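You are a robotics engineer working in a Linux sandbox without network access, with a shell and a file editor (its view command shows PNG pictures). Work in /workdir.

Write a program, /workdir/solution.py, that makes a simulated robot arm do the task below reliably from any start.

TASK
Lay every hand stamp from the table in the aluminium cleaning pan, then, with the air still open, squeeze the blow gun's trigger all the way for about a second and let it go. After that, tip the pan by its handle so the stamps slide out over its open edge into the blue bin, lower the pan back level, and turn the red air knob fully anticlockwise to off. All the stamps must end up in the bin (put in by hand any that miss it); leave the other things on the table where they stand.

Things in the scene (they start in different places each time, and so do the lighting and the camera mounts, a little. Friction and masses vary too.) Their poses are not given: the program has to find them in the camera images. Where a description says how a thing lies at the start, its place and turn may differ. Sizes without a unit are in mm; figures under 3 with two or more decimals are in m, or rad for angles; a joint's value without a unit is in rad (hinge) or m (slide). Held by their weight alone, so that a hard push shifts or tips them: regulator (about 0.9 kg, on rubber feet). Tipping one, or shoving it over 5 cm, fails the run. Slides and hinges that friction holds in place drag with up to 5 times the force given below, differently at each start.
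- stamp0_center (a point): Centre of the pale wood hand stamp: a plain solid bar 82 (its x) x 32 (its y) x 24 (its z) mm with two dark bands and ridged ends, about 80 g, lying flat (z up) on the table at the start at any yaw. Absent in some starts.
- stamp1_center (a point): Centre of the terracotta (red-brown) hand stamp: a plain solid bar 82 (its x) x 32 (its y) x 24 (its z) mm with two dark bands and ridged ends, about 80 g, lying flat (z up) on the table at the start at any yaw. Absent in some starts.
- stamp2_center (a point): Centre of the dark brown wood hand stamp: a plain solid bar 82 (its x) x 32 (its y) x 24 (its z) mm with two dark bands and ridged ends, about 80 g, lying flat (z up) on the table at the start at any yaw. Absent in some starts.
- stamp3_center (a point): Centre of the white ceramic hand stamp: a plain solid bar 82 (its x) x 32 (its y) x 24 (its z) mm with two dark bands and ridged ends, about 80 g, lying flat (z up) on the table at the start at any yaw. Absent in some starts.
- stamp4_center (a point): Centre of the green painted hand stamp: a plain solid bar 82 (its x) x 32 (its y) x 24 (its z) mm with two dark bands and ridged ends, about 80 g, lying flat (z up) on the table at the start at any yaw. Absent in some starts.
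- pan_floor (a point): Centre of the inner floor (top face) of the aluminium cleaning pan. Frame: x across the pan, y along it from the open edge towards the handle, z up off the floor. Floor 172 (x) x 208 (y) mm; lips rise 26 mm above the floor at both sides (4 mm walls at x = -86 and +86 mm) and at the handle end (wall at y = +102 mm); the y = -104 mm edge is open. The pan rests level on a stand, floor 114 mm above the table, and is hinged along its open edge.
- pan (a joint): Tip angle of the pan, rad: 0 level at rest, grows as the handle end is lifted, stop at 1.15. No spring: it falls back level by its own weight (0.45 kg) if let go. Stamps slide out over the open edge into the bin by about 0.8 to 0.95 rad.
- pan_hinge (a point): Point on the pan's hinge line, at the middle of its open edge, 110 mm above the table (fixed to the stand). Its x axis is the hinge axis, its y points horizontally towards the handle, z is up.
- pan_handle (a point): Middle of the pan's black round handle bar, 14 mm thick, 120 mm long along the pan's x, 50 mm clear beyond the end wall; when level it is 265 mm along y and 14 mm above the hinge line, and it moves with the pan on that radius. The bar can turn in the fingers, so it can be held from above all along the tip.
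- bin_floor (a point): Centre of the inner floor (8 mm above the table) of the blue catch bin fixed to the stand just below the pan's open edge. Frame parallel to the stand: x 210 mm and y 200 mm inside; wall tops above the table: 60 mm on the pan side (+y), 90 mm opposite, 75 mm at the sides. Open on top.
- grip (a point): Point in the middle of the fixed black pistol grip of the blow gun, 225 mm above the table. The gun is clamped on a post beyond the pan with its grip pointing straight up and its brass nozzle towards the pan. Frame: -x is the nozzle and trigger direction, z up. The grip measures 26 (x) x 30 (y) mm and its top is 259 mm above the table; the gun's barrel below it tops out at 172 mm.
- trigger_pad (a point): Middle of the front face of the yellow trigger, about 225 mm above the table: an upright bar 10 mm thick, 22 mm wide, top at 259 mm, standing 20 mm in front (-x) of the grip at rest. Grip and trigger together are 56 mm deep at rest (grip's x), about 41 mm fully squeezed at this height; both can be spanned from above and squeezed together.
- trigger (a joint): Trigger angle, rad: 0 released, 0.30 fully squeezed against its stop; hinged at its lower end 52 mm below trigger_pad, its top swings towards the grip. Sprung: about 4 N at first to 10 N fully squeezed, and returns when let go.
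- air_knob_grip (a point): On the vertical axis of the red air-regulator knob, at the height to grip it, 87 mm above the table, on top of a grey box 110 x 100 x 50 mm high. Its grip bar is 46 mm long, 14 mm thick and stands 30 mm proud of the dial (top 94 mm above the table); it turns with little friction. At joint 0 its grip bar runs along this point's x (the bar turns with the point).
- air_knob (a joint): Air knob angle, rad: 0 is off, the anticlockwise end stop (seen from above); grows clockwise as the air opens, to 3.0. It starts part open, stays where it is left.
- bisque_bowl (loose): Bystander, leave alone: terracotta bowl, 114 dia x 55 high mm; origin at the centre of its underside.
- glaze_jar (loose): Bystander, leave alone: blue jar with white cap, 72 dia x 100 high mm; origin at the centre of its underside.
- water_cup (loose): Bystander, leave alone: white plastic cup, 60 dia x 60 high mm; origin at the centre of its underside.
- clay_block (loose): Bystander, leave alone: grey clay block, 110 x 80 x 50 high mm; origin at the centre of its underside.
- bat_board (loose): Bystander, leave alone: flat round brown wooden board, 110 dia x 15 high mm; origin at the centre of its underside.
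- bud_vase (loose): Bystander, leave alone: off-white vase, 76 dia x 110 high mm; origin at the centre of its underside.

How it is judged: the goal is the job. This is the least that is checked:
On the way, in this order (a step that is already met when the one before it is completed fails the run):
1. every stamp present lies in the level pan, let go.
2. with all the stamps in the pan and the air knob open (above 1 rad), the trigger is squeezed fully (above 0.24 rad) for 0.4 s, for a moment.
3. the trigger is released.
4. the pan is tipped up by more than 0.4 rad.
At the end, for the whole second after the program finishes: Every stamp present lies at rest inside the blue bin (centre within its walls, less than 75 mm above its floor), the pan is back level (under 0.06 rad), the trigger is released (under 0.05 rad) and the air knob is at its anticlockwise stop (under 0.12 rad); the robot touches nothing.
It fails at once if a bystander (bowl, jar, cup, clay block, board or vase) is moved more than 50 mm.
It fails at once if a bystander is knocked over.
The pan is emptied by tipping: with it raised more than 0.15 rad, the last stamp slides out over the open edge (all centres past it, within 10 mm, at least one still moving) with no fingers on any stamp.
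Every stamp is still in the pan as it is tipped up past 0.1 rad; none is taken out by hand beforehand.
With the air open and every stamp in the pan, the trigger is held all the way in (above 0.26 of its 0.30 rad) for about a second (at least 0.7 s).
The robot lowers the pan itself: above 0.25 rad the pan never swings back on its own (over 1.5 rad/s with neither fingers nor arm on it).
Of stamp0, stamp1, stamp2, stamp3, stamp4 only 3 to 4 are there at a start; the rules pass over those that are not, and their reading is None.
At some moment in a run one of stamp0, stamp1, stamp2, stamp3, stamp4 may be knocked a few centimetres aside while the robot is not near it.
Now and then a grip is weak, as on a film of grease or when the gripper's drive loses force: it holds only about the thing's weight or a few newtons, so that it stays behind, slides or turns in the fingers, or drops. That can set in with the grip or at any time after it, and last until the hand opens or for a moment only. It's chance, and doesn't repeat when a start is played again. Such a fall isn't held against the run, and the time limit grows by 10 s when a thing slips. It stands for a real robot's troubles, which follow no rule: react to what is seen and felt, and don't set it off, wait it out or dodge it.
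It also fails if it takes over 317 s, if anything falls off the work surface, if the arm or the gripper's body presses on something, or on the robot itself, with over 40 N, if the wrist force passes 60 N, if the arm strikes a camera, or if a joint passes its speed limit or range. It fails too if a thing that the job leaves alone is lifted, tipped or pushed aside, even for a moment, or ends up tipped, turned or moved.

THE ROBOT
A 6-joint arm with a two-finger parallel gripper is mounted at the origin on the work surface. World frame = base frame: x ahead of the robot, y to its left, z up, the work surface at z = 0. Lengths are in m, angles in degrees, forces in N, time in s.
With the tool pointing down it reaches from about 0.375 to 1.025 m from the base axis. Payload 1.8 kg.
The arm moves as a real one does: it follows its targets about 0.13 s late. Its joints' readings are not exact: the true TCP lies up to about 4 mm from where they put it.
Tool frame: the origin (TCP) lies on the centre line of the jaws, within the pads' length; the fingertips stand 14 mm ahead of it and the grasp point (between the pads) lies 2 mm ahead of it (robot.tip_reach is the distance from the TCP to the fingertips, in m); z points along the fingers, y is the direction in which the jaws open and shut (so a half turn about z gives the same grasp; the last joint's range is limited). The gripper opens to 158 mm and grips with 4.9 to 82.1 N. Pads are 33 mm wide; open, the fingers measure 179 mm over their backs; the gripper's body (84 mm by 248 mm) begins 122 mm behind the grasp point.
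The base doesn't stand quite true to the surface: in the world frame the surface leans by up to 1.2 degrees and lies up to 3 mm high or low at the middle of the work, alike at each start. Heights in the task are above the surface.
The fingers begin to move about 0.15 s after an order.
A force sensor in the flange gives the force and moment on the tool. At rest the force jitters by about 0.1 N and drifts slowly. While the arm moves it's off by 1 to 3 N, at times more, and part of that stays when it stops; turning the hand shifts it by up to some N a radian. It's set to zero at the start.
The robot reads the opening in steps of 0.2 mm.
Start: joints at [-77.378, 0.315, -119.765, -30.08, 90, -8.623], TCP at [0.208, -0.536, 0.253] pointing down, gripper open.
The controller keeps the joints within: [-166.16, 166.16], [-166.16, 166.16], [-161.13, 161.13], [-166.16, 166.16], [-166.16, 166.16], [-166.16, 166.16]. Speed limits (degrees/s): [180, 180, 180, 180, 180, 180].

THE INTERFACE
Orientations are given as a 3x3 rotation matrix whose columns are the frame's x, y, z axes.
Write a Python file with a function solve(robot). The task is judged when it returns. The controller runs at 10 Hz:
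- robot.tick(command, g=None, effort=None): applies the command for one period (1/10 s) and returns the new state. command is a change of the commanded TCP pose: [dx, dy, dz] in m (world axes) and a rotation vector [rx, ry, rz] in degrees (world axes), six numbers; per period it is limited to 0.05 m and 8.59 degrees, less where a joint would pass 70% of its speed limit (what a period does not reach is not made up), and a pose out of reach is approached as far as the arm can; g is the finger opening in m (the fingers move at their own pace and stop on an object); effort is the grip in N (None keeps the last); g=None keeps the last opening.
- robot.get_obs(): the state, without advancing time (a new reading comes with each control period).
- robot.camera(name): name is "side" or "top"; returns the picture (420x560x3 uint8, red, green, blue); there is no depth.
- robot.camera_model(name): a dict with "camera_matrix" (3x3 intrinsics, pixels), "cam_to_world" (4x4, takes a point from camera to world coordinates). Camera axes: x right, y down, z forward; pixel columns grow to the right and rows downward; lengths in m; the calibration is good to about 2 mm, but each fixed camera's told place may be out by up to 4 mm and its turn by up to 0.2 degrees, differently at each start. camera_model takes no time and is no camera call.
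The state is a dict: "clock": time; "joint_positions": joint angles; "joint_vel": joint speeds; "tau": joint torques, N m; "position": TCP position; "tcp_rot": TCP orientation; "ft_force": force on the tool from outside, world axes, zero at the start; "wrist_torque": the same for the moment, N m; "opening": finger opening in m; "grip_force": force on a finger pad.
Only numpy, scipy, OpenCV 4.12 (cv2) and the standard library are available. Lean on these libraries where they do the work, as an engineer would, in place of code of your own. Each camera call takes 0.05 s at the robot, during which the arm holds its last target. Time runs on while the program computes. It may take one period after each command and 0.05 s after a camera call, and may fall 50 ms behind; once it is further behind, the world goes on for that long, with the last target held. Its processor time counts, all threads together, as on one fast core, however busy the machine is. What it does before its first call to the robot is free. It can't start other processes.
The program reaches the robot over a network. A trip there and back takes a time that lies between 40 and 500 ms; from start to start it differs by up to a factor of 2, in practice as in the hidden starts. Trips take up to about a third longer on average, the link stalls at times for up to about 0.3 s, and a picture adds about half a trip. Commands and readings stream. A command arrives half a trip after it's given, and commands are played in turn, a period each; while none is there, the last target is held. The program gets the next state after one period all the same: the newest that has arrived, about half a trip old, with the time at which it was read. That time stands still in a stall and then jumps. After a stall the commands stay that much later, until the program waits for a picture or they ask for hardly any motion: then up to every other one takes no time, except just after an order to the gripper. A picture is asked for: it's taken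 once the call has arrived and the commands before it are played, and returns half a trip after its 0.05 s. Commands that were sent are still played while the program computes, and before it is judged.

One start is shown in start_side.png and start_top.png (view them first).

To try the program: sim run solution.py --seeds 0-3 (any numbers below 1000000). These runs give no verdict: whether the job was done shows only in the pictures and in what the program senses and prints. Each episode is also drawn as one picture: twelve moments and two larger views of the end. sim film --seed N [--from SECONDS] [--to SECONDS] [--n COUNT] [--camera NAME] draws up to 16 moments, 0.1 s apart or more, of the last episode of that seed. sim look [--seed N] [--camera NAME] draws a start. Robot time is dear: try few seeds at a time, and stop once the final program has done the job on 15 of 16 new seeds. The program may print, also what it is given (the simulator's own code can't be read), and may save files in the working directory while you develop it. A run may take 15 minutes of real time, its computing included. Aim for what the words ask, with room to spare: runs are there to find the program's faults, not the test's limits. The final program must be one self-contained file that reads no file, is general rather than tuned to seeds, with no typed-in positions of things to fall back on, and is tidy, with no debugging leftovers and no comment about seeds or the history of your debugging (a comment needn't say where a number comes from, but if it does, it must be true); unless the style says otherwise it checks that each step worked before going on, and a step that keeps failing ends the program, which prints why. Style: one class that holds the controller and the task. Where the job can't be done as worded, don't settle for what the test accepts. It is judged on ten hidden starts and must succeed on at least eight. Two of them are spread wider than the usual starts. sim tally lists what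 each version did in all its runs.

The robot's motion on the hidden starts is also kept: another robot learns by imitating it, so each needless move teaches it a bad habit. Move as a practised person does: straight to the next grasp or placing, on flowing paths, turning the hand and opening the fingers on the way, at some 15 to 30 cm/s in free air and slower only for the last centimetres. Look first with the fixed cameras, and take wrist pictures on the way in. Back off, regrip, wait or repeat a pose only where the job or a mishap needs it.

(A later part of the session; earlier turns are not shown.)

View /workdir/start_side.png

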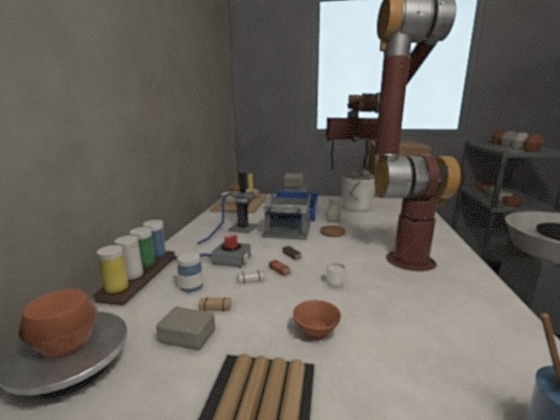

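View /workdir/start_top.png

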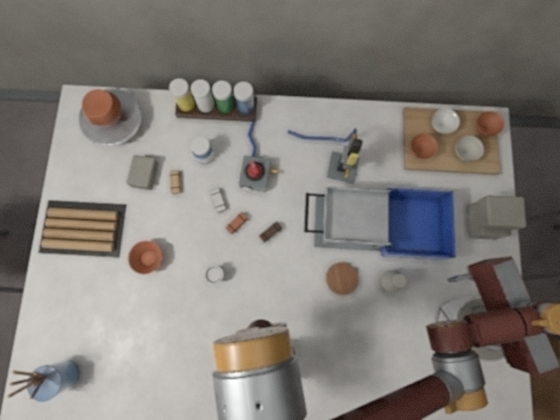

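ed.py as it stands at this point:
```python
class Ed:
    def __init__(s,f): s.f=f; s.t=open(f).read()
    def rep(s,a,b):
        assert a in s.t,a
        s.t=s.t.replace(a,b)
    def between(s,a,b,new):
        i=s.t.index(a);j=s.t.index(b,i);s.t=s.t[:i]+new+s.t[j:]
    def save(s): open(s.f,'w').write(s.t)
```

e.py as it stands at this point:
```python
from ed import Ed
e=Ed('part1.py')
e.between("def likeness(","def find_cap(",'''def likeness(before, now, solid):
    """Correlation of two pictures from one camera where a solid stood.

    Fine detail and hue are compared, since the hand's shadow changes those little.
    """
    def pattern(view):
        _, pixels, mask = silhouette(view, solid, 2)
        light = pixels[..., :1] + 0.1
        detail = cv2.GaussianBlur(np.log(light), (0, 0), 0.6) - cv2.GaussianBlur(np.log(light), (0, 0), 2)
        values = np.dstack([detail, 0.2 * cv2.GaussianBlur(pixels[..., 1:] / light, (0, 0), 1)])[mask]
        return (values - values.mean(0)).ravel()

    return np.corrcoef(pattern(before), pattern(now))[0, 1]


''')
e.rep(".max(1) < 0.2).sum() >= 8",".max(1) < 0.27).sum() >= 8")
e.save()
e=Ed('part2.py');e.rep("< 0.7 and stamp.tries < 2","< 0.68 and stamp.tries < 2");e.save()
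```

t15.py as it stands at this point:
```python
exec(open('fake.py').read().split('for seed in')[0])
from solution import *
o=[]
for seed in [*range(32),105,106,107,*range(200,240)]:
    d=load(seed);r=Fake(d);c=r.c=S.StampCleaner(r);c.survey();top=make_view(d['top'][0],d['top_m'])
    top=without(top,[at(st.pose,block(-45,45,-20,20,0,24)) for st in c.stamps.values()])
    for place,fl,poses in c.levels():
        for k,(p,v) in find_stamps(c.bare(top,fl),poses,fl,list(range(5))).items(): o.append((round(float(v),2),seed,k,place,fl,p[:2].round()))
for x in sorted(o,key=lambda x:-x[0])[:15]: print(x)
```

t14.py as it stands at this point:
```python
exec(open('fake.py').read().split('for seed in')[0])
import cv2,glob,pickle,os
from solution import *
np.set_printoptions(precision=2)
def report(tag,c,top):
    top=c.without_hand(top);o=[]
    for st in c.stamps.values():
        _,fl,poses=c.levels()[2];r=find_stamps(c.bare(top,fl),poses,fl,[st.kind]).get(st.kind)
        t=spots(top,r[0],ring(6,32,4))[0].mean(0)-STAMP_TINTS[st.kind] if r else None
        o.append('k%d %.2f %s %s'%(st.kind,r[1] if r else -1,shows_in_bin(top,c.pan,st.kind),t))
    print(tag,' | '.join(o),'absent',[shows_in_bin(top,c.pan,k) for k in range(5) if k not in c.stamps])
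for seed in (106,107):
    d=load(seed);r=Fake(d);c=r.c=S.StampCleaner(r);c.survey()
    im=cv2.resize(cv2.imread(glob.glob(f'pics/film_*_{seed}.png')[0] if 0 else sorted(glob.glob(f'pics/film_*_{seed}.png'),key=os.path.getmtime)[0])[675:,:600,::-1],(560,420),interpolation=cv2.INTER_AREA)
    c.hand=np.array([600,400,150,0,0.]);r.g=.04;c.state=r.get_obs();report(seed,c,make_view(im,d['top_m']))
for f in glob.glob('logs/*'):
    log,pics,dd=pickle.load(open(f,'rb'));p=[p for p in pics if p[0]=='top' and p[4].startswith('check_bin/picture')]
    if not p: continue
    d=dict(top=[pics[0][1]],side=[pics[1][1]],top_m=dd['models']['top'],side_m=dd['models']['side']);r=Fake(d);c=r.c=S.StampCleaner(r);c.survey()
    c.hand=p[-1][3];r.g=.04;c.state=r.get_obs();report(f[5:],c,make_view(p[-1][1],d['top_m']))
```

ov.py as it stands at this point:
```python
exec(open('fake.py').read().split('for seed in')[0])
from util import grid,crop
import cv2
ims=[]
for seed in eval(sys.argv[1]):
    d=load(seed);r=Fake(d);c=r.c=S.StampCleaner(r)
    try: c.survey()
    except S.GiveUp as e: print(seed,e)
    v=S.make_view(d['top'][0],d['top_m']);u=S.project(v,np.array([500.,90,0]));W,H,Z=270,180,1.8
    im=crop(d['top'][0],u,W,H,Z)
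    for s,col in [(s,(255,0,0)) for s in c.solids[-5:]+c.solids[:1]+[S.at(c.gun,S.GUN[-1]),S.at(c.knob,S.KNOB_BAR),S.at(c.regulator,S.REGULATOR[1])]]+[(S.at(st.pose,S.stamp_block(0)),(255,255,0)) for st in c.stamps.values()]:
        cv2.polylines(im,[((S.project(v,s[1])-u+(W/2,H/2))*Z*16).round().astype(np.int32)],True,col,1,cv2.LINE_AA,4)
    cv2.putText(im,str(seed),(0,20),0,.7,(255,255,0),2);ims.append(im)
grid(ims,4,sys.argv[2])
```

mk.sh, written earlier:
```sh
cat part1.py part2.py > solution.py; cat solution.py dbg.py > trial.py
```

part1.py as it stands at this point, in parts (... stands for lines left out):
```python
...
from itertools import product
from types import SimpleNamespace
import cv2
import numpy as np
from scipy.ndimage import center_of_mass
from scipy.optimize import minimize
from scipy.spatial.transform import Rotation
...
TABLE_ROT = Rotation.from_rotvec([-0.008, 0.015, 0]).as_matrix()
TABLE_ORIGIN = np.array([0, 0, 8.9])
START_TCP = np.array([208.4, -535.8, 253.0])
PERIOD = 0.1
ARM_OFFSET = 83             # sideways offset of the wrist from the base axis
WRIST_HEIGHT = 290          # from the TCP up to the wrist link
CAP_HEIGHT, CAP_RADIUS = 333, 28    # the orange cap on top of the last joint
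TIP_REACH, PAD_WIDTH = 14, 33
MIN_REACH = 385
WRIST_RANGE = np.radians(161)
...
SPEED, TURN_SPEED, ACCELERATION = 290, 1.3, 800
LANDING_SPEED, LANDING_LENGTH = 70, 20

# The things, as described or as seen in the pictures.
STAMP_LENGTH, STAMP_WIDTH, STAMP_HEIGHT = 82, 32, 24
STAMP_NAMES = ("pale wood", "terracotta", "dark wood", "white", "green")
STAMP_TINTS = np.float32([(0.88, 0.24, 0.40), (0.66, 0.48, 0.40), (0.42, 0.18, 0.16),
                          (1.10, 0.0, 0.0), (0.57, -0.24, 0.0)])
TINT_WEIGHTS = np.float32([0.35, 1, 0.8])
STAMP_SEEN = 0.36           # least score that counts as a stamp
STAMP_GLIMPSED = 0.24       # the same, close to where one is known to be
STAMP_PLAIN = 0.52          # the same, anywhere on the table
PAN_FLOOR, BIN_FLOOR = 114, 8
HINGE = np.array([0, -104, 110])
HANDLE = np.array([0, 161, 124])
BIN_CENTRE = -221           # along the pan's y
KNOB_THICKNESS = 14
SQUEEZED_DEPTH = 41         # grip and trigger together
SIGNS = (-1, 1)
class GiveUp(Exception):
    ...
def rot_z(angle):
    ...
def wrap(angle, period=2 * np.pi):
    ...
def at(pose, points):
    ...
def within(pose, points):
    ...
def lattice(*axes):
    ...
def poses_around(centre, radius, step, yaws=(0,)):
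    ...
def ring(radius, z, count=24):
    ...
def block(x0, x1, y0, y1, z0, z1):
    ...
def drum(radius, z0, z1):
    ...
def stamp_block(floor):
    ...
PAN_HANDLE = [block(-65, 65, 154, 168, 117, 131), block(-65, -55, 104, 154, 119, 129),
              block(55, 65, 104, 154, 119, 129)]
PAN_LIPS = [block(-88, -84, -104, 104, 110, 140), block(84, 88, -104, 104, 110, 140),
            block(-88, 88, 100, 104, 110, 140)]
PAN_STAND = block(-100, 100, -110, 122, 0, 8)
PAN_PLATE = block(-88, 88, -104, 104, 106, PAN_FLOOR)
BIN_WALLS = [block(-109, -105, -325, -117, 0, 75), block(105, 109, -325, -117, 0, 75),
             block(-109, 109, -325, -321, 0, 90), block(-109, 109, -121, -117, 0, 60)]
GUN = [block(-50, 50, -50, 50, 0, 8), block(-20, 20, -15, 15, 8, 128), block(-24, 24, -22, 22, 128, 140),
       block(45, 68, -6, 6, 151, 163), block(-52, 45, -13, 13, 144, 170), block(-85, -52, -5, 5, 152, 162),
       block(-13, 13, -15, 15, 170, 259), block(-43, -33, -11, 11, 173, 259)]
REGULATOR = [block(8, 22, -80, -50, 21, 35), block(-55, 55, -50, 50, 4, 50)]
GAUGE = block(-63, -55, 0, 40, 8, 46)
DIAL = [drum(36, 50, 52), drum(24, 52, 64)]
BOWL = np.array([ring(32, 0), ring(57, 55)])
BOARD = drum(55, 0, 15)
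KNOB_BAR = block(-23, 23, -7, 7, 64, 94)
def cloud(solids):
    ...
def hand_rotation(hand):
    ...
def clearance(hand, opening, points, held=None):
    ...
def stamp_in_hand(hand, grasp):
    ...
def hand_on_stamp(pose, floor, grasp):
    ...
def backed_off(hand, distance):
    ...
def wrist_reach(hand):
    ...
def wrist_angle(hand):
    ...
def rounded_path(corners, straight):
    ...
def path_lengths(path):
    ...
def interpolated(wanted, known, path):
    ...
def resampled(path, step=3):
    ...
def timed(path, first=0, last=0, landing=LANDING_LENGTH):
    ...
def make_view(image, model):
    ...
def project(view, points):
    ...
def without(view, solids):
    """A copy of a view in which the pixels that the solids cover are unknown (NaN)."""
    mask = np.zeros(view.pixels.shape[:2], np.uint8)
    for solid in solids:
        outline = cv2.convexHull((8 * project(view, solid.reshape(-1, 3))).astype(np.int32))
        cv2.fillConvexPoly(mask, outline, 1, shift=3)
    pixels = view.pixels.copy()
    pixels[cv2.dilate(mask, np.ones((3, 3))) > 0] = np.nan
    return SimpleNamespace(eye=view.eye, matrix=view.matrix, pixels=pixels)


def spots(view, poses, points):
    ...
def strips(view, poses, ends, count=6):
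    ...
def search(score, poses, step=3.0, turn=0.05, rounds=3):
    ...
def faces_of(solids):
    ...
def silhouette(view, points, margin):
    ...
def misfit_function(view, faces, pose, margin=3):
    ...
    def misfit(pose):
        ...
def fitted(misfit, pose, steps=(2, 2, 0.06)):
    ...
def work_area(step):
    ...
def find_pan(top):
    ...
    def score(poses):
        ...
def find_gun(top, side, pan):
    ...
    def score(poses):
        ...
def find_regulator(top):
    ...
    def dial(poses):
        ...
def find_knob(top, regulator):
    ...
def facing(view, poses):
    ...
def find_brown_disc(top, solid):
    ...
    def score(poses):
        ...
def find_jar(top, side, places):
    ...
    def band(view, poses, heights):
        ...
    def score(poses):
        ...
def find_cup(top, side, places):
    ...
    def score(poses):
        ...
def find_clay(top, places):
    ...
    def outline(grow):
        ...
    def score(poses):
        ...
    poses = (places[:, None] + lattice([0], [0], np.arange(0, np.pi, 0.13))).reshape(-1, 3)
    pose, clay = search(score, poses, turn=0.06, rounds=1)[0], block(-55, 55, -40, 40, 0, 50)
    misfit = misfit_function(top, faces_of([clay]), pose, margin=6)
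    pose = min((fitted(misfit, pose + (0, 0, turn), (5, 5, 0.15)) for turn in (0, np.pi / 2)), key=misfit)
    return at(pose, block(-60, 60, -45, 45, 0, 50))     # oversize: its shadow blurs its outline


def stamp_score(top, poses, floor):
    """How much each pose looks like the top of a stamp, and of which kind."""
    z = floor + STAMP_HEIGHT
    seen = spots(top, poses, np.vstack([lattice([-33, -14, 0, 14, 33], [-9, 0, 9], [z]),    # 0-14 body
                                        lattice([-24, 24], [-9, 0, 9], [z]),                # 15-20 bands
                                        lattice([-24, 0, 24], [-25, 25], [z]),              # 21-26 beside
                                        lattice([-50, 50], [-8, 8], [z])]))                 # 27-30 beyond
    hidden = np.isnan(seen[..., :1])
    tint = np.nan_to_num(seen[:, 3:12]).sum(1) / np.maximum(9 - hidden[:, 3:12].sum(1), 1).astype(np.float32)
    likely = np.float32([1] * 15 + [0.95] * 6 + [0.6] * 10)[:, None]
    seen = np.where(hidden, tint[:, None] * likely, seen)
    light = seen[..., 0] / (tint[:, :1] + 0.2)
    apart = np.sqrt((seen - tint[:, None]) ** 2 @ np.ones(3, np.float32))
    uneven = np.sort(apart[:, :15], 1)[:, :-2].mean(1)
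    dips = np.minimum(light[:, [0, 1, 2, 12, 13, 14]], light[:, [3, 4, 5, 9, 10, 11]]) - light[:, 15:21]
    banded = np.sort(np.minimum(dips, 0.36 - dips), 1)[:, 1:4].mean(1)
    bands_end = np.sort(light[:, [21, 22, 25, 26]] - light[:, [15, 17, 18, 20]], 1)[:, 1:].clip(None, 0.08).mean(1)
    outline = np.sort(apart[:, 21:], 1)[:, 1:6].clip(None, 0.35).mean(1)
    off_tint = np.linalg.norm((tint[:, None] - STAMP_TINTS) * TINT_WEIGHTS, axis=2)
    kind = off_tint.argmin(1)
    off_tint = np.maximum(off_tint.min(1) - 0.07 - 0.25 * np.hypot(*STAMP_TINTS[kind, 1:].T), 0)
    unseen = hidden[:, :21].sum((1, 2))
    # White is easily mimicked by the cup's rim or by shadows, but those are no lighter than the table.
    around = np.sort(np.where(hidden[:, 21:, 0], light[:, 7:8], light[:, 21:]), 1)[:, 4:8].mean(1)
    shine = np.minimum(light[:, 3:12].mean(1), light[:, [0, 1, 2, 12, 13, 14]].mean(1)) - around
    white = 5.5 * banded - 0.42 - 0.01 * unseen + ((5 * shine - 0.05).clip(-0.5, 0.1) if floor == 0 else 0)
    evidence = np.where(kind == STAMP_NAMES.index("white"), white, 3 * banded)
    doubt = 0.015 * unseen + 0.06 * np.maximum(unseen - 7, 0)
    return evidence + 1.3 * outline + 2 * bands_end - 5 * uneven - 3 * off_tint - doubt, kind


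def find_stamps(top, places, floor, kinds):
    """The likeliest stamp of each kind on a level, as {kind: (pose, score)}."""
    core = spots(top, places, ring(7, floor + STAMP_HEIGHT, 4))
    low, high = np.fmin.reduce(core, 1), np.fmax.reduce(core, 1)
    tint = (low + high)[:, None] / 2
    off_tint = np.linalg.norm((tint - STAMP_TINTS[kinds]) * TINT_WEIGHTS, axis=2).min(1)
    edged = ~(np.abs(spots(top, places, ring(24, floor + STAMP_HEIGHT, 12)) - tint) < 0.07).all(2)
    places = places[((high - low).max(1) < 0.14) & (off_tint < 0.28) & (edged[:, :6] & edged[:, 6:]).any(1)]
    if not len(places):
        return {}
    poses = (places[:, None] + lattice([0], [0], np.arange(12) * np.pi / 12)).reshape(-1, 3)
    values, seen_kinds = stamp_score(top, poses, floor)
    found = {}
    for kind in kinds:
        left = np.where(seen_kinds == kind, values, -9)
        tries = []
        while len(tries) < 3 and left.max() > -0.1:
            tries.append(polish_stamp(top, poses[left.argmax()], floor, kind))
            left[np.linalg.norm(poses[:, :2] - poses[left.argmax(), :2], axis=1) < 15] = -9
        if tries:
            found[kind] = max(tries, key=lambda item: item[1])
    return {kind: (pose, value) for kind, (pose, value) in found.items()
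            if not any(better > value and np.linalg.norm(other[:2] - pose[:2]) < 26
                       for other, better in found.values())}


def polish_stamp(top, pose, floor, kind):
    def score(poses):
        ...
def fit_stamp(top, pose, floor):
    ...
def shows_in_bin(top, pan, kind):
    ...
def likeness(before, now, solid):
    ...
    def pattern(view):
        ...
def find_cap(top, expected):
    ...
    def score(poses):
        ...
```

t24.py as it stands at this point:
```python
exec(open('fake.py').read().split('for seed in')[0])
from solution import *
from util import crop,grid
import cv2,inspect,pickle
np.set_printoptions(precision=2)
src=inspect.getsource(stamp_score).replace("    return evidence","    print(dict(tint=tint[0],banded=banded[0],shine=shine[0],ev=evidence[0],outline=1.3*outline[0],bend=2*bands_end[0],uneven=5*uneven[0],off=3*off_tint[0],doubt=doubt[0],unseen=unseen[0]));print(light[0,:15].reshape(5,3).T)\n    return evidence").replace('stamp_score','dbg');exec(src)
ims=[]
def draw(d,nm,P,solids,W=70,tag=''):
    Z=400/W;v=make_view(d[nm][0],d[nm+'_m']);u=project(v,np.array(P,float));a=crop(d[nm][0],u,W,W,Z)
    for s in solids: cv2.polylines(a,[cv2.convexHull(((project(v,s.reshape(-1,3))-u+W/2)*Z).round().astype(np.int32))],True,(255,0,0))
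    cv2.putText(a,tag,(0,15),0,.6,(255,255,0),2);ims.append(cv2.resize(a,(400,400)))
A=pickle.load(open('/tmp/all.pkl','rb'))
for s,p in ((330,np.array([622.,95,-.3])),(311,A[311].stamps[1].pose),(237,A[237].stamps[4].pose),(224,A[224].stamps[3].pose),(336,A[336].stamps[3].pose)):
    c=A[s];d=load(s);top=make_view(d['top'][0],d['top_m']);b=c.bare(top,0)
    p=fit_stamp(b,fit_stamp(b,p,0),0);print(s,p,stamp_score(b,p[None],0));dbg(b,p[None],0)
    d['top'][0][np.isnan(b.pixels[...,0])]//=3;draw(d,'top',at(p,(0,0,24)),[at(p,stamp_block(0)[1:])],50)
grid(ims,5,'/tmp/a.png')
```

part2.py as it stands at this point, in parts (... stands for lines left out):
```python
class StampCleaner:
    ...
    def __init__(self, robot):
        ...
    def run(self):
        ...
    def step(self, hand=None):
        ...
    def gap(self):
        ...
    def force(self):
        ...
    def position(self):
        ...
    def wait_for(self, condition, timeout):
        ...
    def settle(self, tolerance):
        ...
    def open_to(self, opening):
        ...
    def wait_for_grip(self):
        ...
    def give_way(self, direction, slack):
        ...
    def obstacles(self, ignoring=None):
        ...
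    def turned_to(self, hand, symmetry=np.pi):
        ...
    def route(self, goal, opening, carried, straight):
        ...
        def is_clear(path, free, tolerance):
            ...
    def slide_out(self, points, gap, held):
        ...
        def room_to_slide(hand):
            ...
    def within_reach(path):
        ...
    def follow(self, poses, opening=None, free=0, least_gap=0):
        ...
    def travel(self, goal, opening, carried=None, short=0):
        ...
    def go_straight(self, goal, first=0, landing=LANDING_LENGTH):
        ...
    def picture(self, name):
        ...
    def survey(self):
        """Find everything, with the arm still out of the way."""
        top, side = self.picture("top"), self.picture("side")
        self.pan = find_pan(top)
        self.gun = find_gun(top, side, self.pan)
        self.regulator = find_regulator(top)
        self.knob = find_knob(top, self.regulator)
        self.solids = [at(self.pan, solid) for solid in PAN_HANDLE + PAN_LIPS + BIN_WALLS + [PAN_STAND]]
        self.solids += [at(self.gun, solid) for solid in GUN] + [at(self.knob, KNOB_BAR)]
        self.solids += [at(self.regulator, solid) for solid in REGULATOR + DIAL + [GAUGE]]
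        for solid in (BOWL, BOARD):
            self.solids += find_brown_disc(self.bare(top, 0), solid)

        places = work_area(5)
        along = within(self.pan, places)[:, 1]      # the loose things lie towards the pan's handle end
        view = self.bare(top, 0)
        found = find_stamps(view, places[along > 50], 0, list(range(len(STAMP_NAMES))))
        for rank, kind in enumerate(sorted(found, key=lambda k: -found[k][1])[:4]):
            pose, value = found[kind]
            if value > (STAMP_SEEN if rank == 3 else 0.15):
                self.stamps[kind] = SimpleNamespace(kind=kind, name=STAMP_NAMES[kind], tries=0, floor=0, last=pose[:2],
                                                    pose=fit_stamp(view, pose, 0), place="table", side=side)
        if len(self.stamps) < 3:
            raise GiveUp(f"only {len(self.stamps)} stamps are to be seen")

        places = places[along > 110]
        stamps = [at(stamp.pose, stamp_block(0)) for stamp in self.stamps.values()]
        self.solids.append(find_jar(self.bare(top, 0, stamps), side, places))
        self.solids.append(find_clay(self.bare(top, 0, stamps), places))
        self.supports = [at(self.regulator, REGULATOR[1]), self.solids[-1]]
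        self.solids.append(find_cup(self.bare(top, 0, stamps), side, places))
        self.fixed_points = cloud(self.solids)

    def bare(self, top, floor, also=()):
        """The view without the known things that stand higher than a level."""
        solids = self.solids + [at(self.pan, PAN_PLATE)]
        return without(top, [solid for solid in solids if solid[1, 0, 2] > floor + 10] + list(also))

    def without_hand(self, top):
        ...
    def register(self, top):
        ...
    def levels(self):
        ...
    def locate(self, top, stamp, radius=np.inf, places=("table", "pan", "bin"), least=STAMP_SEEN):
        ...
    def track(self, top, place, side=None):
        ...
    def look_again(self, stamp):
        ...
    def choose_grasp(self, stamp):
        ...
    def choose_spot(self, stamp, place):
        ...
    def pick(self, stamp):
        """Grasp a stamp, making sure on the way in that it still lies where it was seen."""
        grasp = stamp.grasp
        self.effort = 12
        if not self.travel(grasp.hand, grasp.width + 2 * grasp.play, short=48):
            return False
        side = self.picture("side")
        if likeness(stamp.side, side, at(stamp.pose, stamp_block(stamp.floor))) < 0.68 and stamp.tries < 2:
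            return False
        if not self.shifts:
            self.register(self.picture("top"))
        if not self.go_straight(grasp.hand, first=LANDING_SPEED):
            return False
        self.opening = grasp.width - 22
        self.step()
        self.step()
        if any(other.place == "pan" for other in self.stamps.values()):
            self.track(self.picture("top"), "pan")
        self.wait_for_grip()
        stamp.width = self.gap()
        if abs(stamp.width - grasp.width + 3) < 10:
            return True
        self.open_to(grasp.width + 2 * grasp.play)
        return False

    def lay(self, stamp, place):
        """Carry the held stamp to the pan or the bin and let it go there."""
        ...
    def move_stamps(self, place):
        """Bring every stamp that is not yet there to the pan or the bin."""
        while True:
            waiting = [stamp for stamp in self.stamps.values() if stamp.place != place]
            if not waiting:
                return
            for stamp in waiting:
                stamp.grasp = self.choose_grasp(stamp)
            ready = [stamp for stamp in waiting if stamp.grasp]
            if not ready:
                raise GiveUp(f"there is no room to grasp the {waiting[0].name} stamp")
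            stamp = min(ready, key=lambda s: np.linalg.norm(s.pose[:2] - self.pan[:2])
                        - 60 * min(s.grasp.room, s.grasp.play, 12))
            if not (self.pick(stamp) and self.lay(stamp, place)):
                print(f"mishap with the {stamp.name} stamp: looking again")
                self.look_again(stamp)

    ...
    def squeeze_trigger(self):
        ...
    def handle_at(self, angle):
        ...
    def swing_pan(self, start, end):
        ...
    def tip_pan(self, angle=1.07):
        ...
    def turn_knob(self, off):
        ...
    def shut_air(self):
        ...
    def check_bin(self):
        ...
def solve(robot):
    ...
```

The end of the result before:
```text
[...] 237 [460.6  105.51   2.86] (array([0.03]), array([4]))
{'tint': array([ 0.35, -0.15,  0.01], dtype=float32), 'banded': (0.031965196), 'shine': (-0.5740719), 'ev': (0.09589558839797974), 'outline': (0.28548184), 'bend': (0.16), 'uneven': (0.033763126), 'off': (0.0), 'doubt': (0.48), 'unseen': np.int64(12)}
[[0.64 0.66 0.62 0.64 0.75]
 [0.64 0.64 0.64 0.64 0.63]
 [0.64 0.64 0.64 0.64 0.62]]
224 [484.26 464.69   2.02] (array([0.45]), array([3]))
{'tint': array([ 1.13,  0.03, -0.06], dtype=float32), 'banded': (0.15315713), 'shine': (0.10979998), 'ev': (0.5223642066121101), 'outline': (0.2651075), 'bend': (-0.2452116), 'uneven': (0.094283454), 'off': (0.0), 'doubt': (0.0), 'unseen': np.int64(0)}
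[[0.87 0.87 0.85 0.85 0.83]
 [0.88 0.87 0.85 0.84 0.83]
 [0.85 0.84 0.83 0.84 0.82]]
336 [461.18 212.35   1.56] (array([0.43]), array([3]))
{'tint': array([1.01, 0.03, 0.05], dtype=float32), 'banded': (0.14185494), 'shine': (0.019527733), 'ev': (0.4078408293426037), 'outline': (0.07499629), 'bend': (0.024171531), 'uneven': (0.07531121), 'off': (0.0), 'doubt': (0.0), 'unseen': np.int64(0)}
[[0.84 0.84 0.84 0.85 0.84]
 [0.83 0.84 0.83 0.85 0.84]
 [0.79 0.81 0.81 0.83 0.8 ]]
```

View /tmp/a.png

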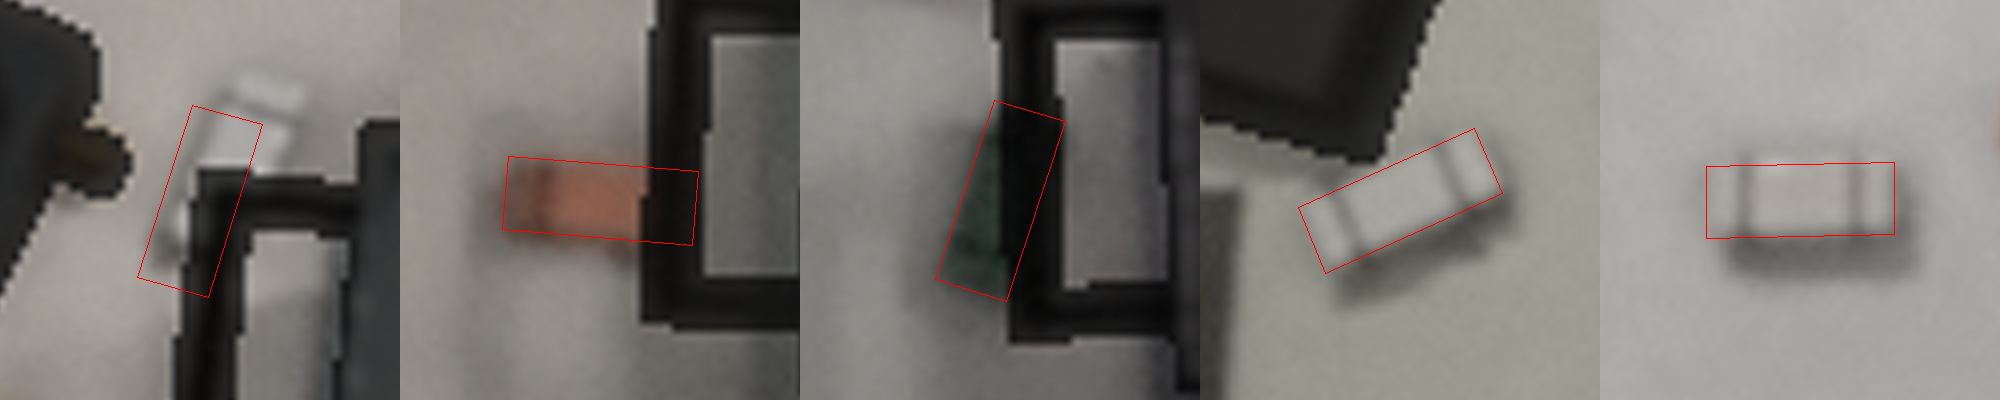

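```bash
cd /workdir && export OPENBLAS_NUM_THREADS=1; sed -i 's/\[622.,95,-.3\]/[638.,84,-.3]/' t24.py bench.py; python3 t24.py | sed 's/np.float[0-9]*//g' | head -5; cp part1.py part1.bak; cat > e.py <<'E'
from ed import Ed
e=Ed('part1.py')
e.between("def stamp_score(","def find_stamps(",'''def stamp_score(top, poses, floor):
    """How much each pose looks like the top of a stamp, and of which kind."""
    z = floor + STAMP_HEIGHT
    seen = spots(top, poses, np.vstack([lattice([-33, -14, 0, 14, 33], [-9, 0, 9], [z]),    # 0-14 body
                                        lattice([-24, 24], [-9, 0, 9], [z]),                # 15-20 bands
                                        lattice([-24, 0, 24], [-25, 25], [z]),              # 21-26 beside
                                        lattice([-50, 50], [-8, 8], [z])]))                 # 27-30 beyond
    ends, flanks = [0, 1, 2, 12, 13, 14], [3, 4, 5, 9, 10, 11]
    hidden = np.isnan(seen[..., 0])
    tint = np.nan_to_num(seen[:, 3:12]).sum(1) / np.maximum(9 - hidden[:, 3:12].sum(1, keepdims=True), 1)
    tint = np.float32(tint)
    likely = np.float32([1] * 15 + [0.95] * 6 + [0.6] * 10)[:, None]
    seen = np.where(hidden[..., None], tint[:, None] * likely, seen)
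    light = seen[..., 0] / (tint[:, :1] + 0.2)
    apart = (seen - tint[:, None]) ** 2
    uneven = np.sort(np.sqrt(apart[:, :15] @ np.float32([PP[0], 1, 1])), 1)[:, :-2].mean(1)
    outline = np.sort(np.sqrt(apart[:, 21:].sum(2)), 1)[:, 1:6].clip(None, 0.35).mean(1)
    dips = np.minimum(light[:, ends], light[:, flanks]) - light[:, 15:21]
    dips = np.minimum(dips, 0.36 - dips)
    dips = np.where(hidden[:, 15:21], np.maximum(PP[1] * np.roll(dips, 3, 1), dips), dips)      # a hidden band is like the other
    banded = np.sort(dips, 1)[:, 1:4].mean(1)
    bands_end = np.sort(light[:, [21, 22, 25, 26]] - light[:, [15, 17, 18, 20]], 1)[:, 1:].clip(-PP[2], 0.08).mean(1)
    off_tint = np.linalg.norm((tint[:, None] - STAMP_TINTS) * TINT_WEIGHTS, axis=2)
    kind = off_tint.argmin(1)
    off_tint = np.maximum(off_tint.min(1) - PP[3] - 0.25 * np.hypot(*STAMP_TINTS[kind, 1:].T), 0)
    unseen = hidden[:, :21].sum(1)
    # White is easily mimicked by the cup's rim or by shadows, but those are no lighter than the table.
    around = np.sort(np.where(hidden[:, 21:], light[:, 7:8], light[:, 21:]), 1)[:, 4:8].mean(1)
    shine = np.minimum(light[:, 3:12].mean(1), light[:, ends].mean(1)) - around
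    white = 5.5 * banded - PP[4] - PP[5] * unseen + ((5 * shine - 0.05).clip(-0.5, PP[6]) if floor == 0 else 0)
    evidence = np.where(kind == STAMP_NAMES.index("white"), white, 3 * banded - PP[7]*(kind==2)-PP[10])
    doubt = PP[8] * unseen + PP[9] * np.maximum(unseen - 7, 0)
    return evidence + 1.3 * outline + 2 * bands_end - 5 * uneven - 3 * off_tint - doubt, kind


import os
PP=eval(os.environ.get('PP','[1,0,9,.07,.42,.01,.1,0,.015,.06,0]'))
''')
e.save()
E
python3 e.py; sh mk.sh; sed -i 's/\[:10\])/[:7,:3].T)/; s/\[:14\])/[:9].T)/' bench.py; for p in "[.5,.7,.04,.1,.45,.01,.15,.03,.012,.05,.03]" "[.35,.8,.03,.11,.5,.0,.2,.05,.012,.05,.06]"; do echo $p; PP=$p python3 bench.py; done
```

```text
330 [641.04  78.4   -0.35] (array([-0.16]), array([3]))
{'tint': array([ 1.1 , -0.06, -0.08], dtype=float32), 'banded': (0.07036356), 'shine': (0.056855798), 'ev': (-0.023000408113002774), 'outline': (0.27874595), 'bend': (-0.08847483), 'uneven': (0.027808104), 'off': (0.043958724), 'doubt': (0.255), 'unseen': np.int64(9)}
[[0.85 0.85 0.85 0.86 0.8 ]
 [0.85 0.85 0.85 0.84 0.84]
 [0.85 0.85 0.85 0.84 0.84]]
[.5,.7,.04,.1,.45,.01,.15,.03,.012,.05,.03]
true low
[[330.   311.   303.    15.   237.   304.   222.  ]
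 [  3.     1.     4.     2.     4.     2.     2.  ]
 [  0.35   0.38   0.38   0.42   0.46   0.49   0.49]]
hidden kind 0 [0.56 0.61 0.63 0.72 0.79] miss@.33 0.01 err [3.1  5.19]
hidden kind 1 [0.32 0.39 0.53 0.66 0.69] miss@.33 0.04 err [3.95 9.79]
hidden kind 2 [0.22 0.32 0.4  0.5  0.59] miss@.33 0.06 err [4.45 6.58]
hidden kind 3 [-1.    0.02  0.46  0.63  0.72] miss@.33 0.06 err [3.92 5.81]
hidden kind 4 [0.15 0.43 0.54 0.65 0.74] miss@.33 0.04 err [ 4.11 10.53]
false high
[[ 313.     19.    323.     22.    325.    237.    321.    204.    339.  ]
 [   3.      0.      4.      4.      3.      3.      4.      2.      3.  ]
 [   0.51    0.47    0.46    0.43    0.43    0.41    0.37    0.35    0.34]
 [ 237.83 -142.26  210.15  158.37   95.11  217.19  166.67   80.38  -57.37]
 [ 383.01  730.96   52.07   64.9   285.85  399.5    59.3   584.17  441.46]]
[.35,.8,.03,.11,.5,.0,.2,.05,.012,.05,.06]
true low
[[ 15.   303.   311.   222.   304.   336.   237.  ]
 [  2.     4.     1.     2.     2.     3.     4.  ]
 [  0.36   0.38   0.38   0.45   0.45   0.46   0.46]]
hidden kind 0 [0.55 0.62 0.64 0.7  0.77] miss@.33 0.01 err [3.27 6.67]
hidden kind 1 [0.33 0.38 0.53 0.65 0.68] miss@.33 0.03 err [3.95 9.48]
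hidden kind 2 [0.19 0.29 0.36 0.46 0.55] miss@.33 0.07 err [ 4.45 12.  ]
hidden kind 3 [-1.    0.06  0.51  0.63  0.75] miss@.33 0.06 err [4.36 6.31]
hidden kind 4 [0.14 0.43 0.54 0.64 0.71] miss@.33 0.04 err [ 4.54 10.54]
false high
[[ 237.    313.    325.     19.    323.    312.     22.    228.    339.  ]
 [   3.      3.      3.      0.      4.      3.      4.      3.      3.  ]
 [   0.64    0.62    0.5     0.49    0.47    0.46    0.46    0.45    0.44]
 [ 218.72  238.47   95.11 -142.26  210.12   75.83  158.37   27.4   -57.37]
 [ 397.38  383.06  285.85  730.96   51.59  535.02   64.9   384.89  441.46]]
```

```bash
cd /workdir && export OPENBLAS_NUM_THREADS=1; cat > e.py <<'E'
from ed import Ed
e=Ed('part1.py')
e.between("    apart = (seen - tint[:, None]) ** 2","def find_stamps(",'''    apart = (seen - tint[:, None]) ** 2
    uneven = np.sort(np.sqrt(apart[:, :15] @ np.float32([PP[0], 1, 1])), 1)[:, :-2].mean(1)
    outline = np.sort(np.sqrt(apart[:, 21:].sum(2)), 1)[:, 1:6].clip(None, 0.35).mean(1)

    # Where the pan's handle is in the way, what can be seen has to speak for the rest.
    x, y = np.abs(within(top.handle, project_down(top, poses, z, HANDLE[2]))).T
    excused = (x < 105) & (y < 50) & (floor == 0)
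    unseen = hidden[:, :21].sum(1)
    doubt = np.where(excused, PP[3], 1) * (0.015 * unseen + 0.06 * np.maximum(unseen - 7, 0))
    dips = np.minimum(light[:, ends], light[:, flanks]) - light[:, 15:21]
    dips = np.minimum(dips, 0.36 - dips)
    dips = np.where(hidden[:, 15:21] & excused[:, None], np.maximum(PP[1] * np.roll(dips, 3, 1), dips), dips)
    banded = np.sort(dips, 1)[:, 1:4].mean(1)
    bands_end = np.sort(light[:, [21, 22, 25, 26]] - light[:, [15, 17, 18, 20]], 1)[:, 1:].clip(-PP[2], 0.08).mean(1)

    off_tint = np.linalg.norm((tint[:, None] - STAMP_TINTS) * TINT_WEIGHTS, axis=2)
    nearest = off_tint.argmin(1)
    off_tint = np.maximum(off_tint.min(1) - 0.07 - 0.25 * np.hypot(*STAMP_TINTS[nearest, 1:].T), 0)
    # A pale stamp is easily mimicked by the cup's rim or by shadows, but those are no lighter than the table.
    around = np.sort(np.where(hidden[:, 21:], light[:, 7:8], light[:, 21:]), 1)[:, 4:8].mean(1)
    shine = np.minimum(light[:, 3:12].mean(1), light[:, ends].mean(1)) - around
    pale = 5.5 * banded - PP[4] - 0.6 * doubt + (5 * shine - 0.05).clip(-0.5, 0.1) * (floor == 0)
    evidence = np.where(STAMP_TINTS[nearest, 0] > 1, pale, 3 * banded - PP[5])
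    value = evidence + 1.3 * outline + 2 * bands_end - 5 * uneven - 3 * off_tint - doubt
    return value, np.minimum(nearest, len(STAMP_NAMES) - 1)


import os
PP=eval(os.environ.get('PP','[.6,.7,.04,.5,.43,.01]'))
''')
e.rep("    x, y = np.abs(within(top.handle, project_down(top, poses, z, HANDLE[2]))).T\n    excused = (x < 105) & (y < 50) & (floor == 0)\n",
"""    sight = poses[:, :2] + (top.eye[:2] - poses[:, :2]) * (HANDLE[2] - z) / (top.eye[2] - z)
    x, y = np.abs(within(top.pan, sight) - HANDLE[:2]).T
    excused = (x < 105) & (y < 45) & (floor == 0)
""")
e.rep("(1.10, 0.0, 0.0), (0.57, -0.24, 0.0)])","(1.10, 0.0, 0.0), (0.57, -0.24, 0.0),\n                          (1.10, -0.17, 0.0)])      # the last is the green paint again, in glare")
e.rep("(tint - STAMP_TINTS[kinds]) * TINT_WEIGHTS, axis=2).min(1)","(tint - STAMP_TINTS[kinds]) * TINT_WEIGHTS, axis=2).min(1)")
e.rep('''    """A copy of a view in which''','''    """A copy of a view in which''')
e.rep("return SimpleNamespace(eye=view.eye, matrix=view.matrix, pixels=pixels)","return SimpleNamespace(**{**vars(view), \"pixels\": pixels})")
e.save()
e=Ed('part2.py')
e.rep('''        return without(top, [solid for solid in solids if solid[1, 0, 2] > floor + 10] + list(also))
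''','''        view = without(top, [solid for solid in solids if solid[1, 0, 2] > floor + 10] + list(also))
        view.pan = self.pan
        return view
''');e.save()
E
python3 e.py; sh mk.sh;  for p in "[.6,.7,.04,.5,.43,.01]" "[.8,.8,.05,.3,.43,.01]"; do echo $p; PP=$p python3 bench.py | grep -v hidden; done
```

```text
[.6,.7,.04,.5,.43,.01]
true low
[[339.   330.   303.   311.    15.   336.   304.  ]
 [  4.     3.     4.     1.     2.     3.     2.  ]
 [  0.01   0.38   0.4    0.42   0.48   0.52   0.54]]
false high
[[ 318.    319.    223.    339.    316.    204.    304.    233.    202.  ]
 [   3.      0.      2.      3.      3.      2.      3.      3.      3.  ]
 [   0.4     0.32    0.32    0.31    0.3     0.3     0.29    0.29    0.29]
 [ -63.47 -192.55  256.3  -140.47 -185.12   81.14  -34.31  -52.51 -153.3 ]
 [ 188.3   709.91  782.5   413.23  471.02  584.7   179.11  179.61  469.58]]
[.8,.8,.05,.3,.43,.01]
true low
[[339.   303.   311.    15.   336.   330.   304.  ]
 [  4.     4.     1.     2.     3.     3.     2.  ]
 [ -1.     0.38   0.45   0.49   0.51   0.51   0.53]]
false high
[[318.     3.    13.     0.   233.   304.   337.   218.   225.  ]
 [  3.     3.     3.     3.     3.     3.     3.     3.     3.  ]
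 [  0.49   0.42   0.42   0.41   0.41   0.38   0.36   0.36   0.34]
 [-63.47 -61.23  61.71  71.01 -52.63 -15.41  68.28 114.14 -75.3 ]
 [188.3  168.53 142.6  176.69 179.61 164.88 199.88 108.38 136.96]]
```

```bash
cd /workdir && export OPENBLAS_NUM_THREADS=1; cat > e.py <<'E'
from ed import Ed
e=Ed('part1.py')
e.between("def stamp_score(","def find_stamps(",'''def stamp_score(top, poses, floor):
    """How much each pose looks like the top of a stamp, and of which kind."""
    z = floor + STAMP_HEIGHT
    seen = spots(top, poses, np.vstack([lattice([-33, -14, 0, 14, 33], [-9, 0, 9], [z]),    # 0-14 body
                                        lattice([-24, 24], [-9, 0, 9], [z]),                # 15-20 bands
                                        lattice([-24, 0, 24], [-25, 25], [z]),              # 21-26 beside
                                        lattice([-50, 50], [-8, 8], [z])]))                 # 27-30 beyond
    ends, flanks = [0, 1, 2, 12, 13, 14], [3, 4, 5, 9, 10, 11]
    hidden = np.isnan(seen[..., 0])
    tint = np.nan_to_num(seen[:, 3:12]).sum(1) / np.float32(np.maximum(9 - hidden[:, 3:12].sum(1), 1))[:, None]
    likely = np.float32([1] * 15 + [0.95] * 6 + [0.6] * 10)[:, None]
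    seen = np.where(hidden[..., None], tint[:, None] * likely, seen)
    light = seen[..., 0] / (tint[:, :1] + 0.2)
    apart = (seen - tint[:, None]) ** 2
    uneven = np.sort(np.sqrt(apart[:, :15] @ np.float32([0.6, 1, 1])), 1)[:, :-2].mean(1)
    outline = np.sort(np.sqrt(apart[:, 21:] @ np.ones(3, np.float32)), 1)[:, 1:6].clip(None, 0.35).mean(1)

    # Where the pan's handle is in the way, what can be seen has to speak for the rest.
    sight = poses[:, :2] + (top.eye[:2] - poses[:, :2]) * (HANDLE[2] - z) / (top.eye[2] - z)
    excused = (np.abs(within(top.pan, sight) - HANDLE[:2]) < (105, 45)).all(1) & (floor == 0)
    unseen = hidden[:, :21].sum(1)
    doubt = np.where(excused, 0.5, 1) * (0.015 * unseen + 0.06 * np.maximum(unseen - 7, 0))
    dips = np.minimum(light[:, ends], light[:, flanks]) - light[:, 15:21]
    dips = np.minimum(dips, 0.36 - dips)
    dips = np.where(hidden[:, 15:21] & excused[:, None], np.maximum(0.7 * np.roll(dips, 3, 1), dips), dips)
    banded = np.sort(dips, 1)[:, 1:4].mean(1)
    bands_end = np.sort(light[:, [21, 22, 25, 26]] - light[:, [15, 17, 18, 20]], 1)[:, 1:].clip(-0.04, 0.08).mean(1)

    off_tint = np.linalg.norm((tint[:, None] - STAMP_TINTS) * TINT_WEIGHTS, axis=2)
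    nearest = off_tint.argmin(1)
    kind = np.minimum(nearest, len(STAMP_NAMES) - 1)
    off_tint = np.maximum(off_tint.min(1) - 0.07 - 0.25 * np.hypot(*STAMP_TINTS[nearest, 1:].T), 0)

    # White is easily mimicked by the cup's rim or by shadows, but those are no lighter than the table.
    around = np.sort(np.where(hidden[:, 21:], light[:, 7:8], light[:, 21:]), 1)[:, 4:8].mean(1)
    shine = np.minimum(light[:, 3:12].mean(1), light[:, ends].mean(1)) - around
    white = 5.5 * banded - 0.43 - 0.6 * doubt + (5 * shine - 0.05).clip(-0.5, 0.1) * (floor == 0)
    evidence = np.where(kind == STAMP_NAMES.index("white"), white, 3 * banded - 0.01)
    return evidence + 1.3 * outline + 2 * bands_end - 5 * uneven - 3 * off_tint - doubt, kind


''')
e.rep("STAMP_PLAIN = 0.52          # the same, anywhere on the table","STAMP_PLAIN = 0.55          # least score that leaves no doubt")
e.save()
e=Ed('part2.py')
e.rep('''pose=fit_stamp(view, pose, 0), place="table", side=side)''','''pose=fit_stamp(view, pose, 0), place="table", side=side,
                                                    doubtful=rank == 3 and value < STAMP_PLAIN)''')
e.rep('''        if abs(stamp.width - grasp.width + 3) < 10:
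            return True
''','''        if abs(stamp.width - grasp.width + 3) < 10:
            stamp.doubtful = False
            return True
        if stamp.doubtful and stamp.width < grasp.width:
            print(f"what looked like a {stamp.name} stamp is not one")
            del self.stamps[stamp.kind]
''')
e.rep("if not (self.pick(stamp) and self.lay(stamp, place)):","if not (self.pick(stamp) and self.lay(stamp, place)) and stamp.kind in self.stamps:")
e.save()
E
python3 e.py; sh mk.sh; python3 bench.py; python3 t15.py | head -8; python3 t14.py | sed 's/\[[-0-9. ]*\]//g;s/None//g' | sed 's/absent.*//' | grep -c False
```

```text
true low
[[330.   311.   303.    15.   336.   304.   222.  ]
 [  3.     1.     4.     2.     3.     2.     2.  ]
 [  0.38   0.42   0.43   0.48   0.52   0.54   0.54]]
hidden kind 0 [0.5  0.53 0.56 0.67 0.77] miss@.33 0.01 err [3.7  7.81]
hidden kind 1 [0.19 0.38 0.48 0.6  0.69] miss@.33 0.05 err [3.83 9.91]
hidden kind 2 [0.21 0.37 0.42 0.51 0.61] miss@.33 0.05 err [ 4.64 10.15]
hidden kind 3 [-1.   -0.1   0.38  0.58  0.71] miss@.33 0.09 err [4.18 5.61]
hidden kind 4 [0.3  0.46 0.5  0.63 0.75] miss@.33 0.03 err [4.41 7.33]
false high
[[ 318.    319.    230.    223.    339.    316.    204.    304.    316.  ]
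 [   3.      0.      4.      2.      3.      3.      2.      3.      4.  ]
 [   0.4     0.32    0.32    0.32    0.31    0.3     0.3     0.29    0.29]
 [ -63.47 -192.55  151.64  256.3  -140.47 -185.12   81.14  -34.31    5.22]
 [ 188.3   709.91   56.28  782.5   413.23  471.02  584.7   179.11  107.91]]
(0.47, 232, 0, 'table', 0, array([ 688., -467.]))
(0.45, 3, 3, 'table', 50, array([672., 226.]))
(0.43, 220, 2, 'table', 0, array([ 739., -618.]))
(0.42, 230, 2, 'table', 0, array([ 258., -388.]))
(0.4, 9, 2, 'table', 0, array([ 154., -665.]))
(0.39, 7, 0, 'table', 0, array([ 717., -460.]))
(0.39, 15, 2, 'table', 0, array([ 720., -628.]))
(0.39, 22, 0, 'table', 0, array([ 695., -469.]))
0
```

```bash
cd /workdir && export OPENBLAS_NUM_THREADS=1; for r in '[*range(32)]' '[105,106,107,*range(200,225)]' '[*range(225,240),*range(300,312)]' 'range(312,340)'; do python3 fake.py "$r" pan > "/tmp/f_$RANDOM.txt" & done; wait; cat /tmp/f_*.txt | grep -E "GIVEUP|^(303|330|311|313|333|318) |r[0-5] >|not one"; cat /tmp/f_*.txt | wc -l; rm /tmp/f_*; python3 ov.py '[303,330,311,313,333,318,237,222]' /tmp/a.png
```

View /tmp/a.png

```text
303 t42 [0.029 7.382] r408 q101 cpu [0.87 0.27 0.16] [ p15 r22 >-36,62,0] [ p15 r19 >36,22,0] [ p15 r30 >-36,-18,0] [ p15 r29 >36,-58,0]
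311 t39 [0.029 7.254] r408 q152 cpu [1.19 0.34 0.19] [ s10 p15 r13 >-36,62,0] [ p15 r18 >36,22,0] [ p15 r71 >-36,-18,0]
313 t37 [0.029 7.397] r397 q161 cpu [1.24 1.05 0.79] [ s20 t-0.4 p15 r14 >-36,50,1] [ p15 r21 >36,62,0] [ s10 t0.2 p15 r12 >36,6,0]
318 t35 [0.029 7.434] r408 q116 cpu [0.76 0.09 0.07] [ hi p15 r12 >-36,62,0] [ p15 r59 >36,22,0] [ p15 r39 >-36,-18,0]
330 t42 [0.029 7.409] r426 q154 cpu [1.04 0.24 0.11] [ s-10 t0.2 hi p15 r13 >-36,62,0] [ p15 r35 >36,22,0] [ p15 r20 >-36,-18,0] [ p15 r99 >36,-58,0]
333 t38 [0.029 7.349] r408 q128 cpu [1.06 0.22 0.11] [ p15 r42 >-36,62,0] [ p15 r99 >36,22,0] [ s-10 p15 r12 >-36,-18,0]
116
```

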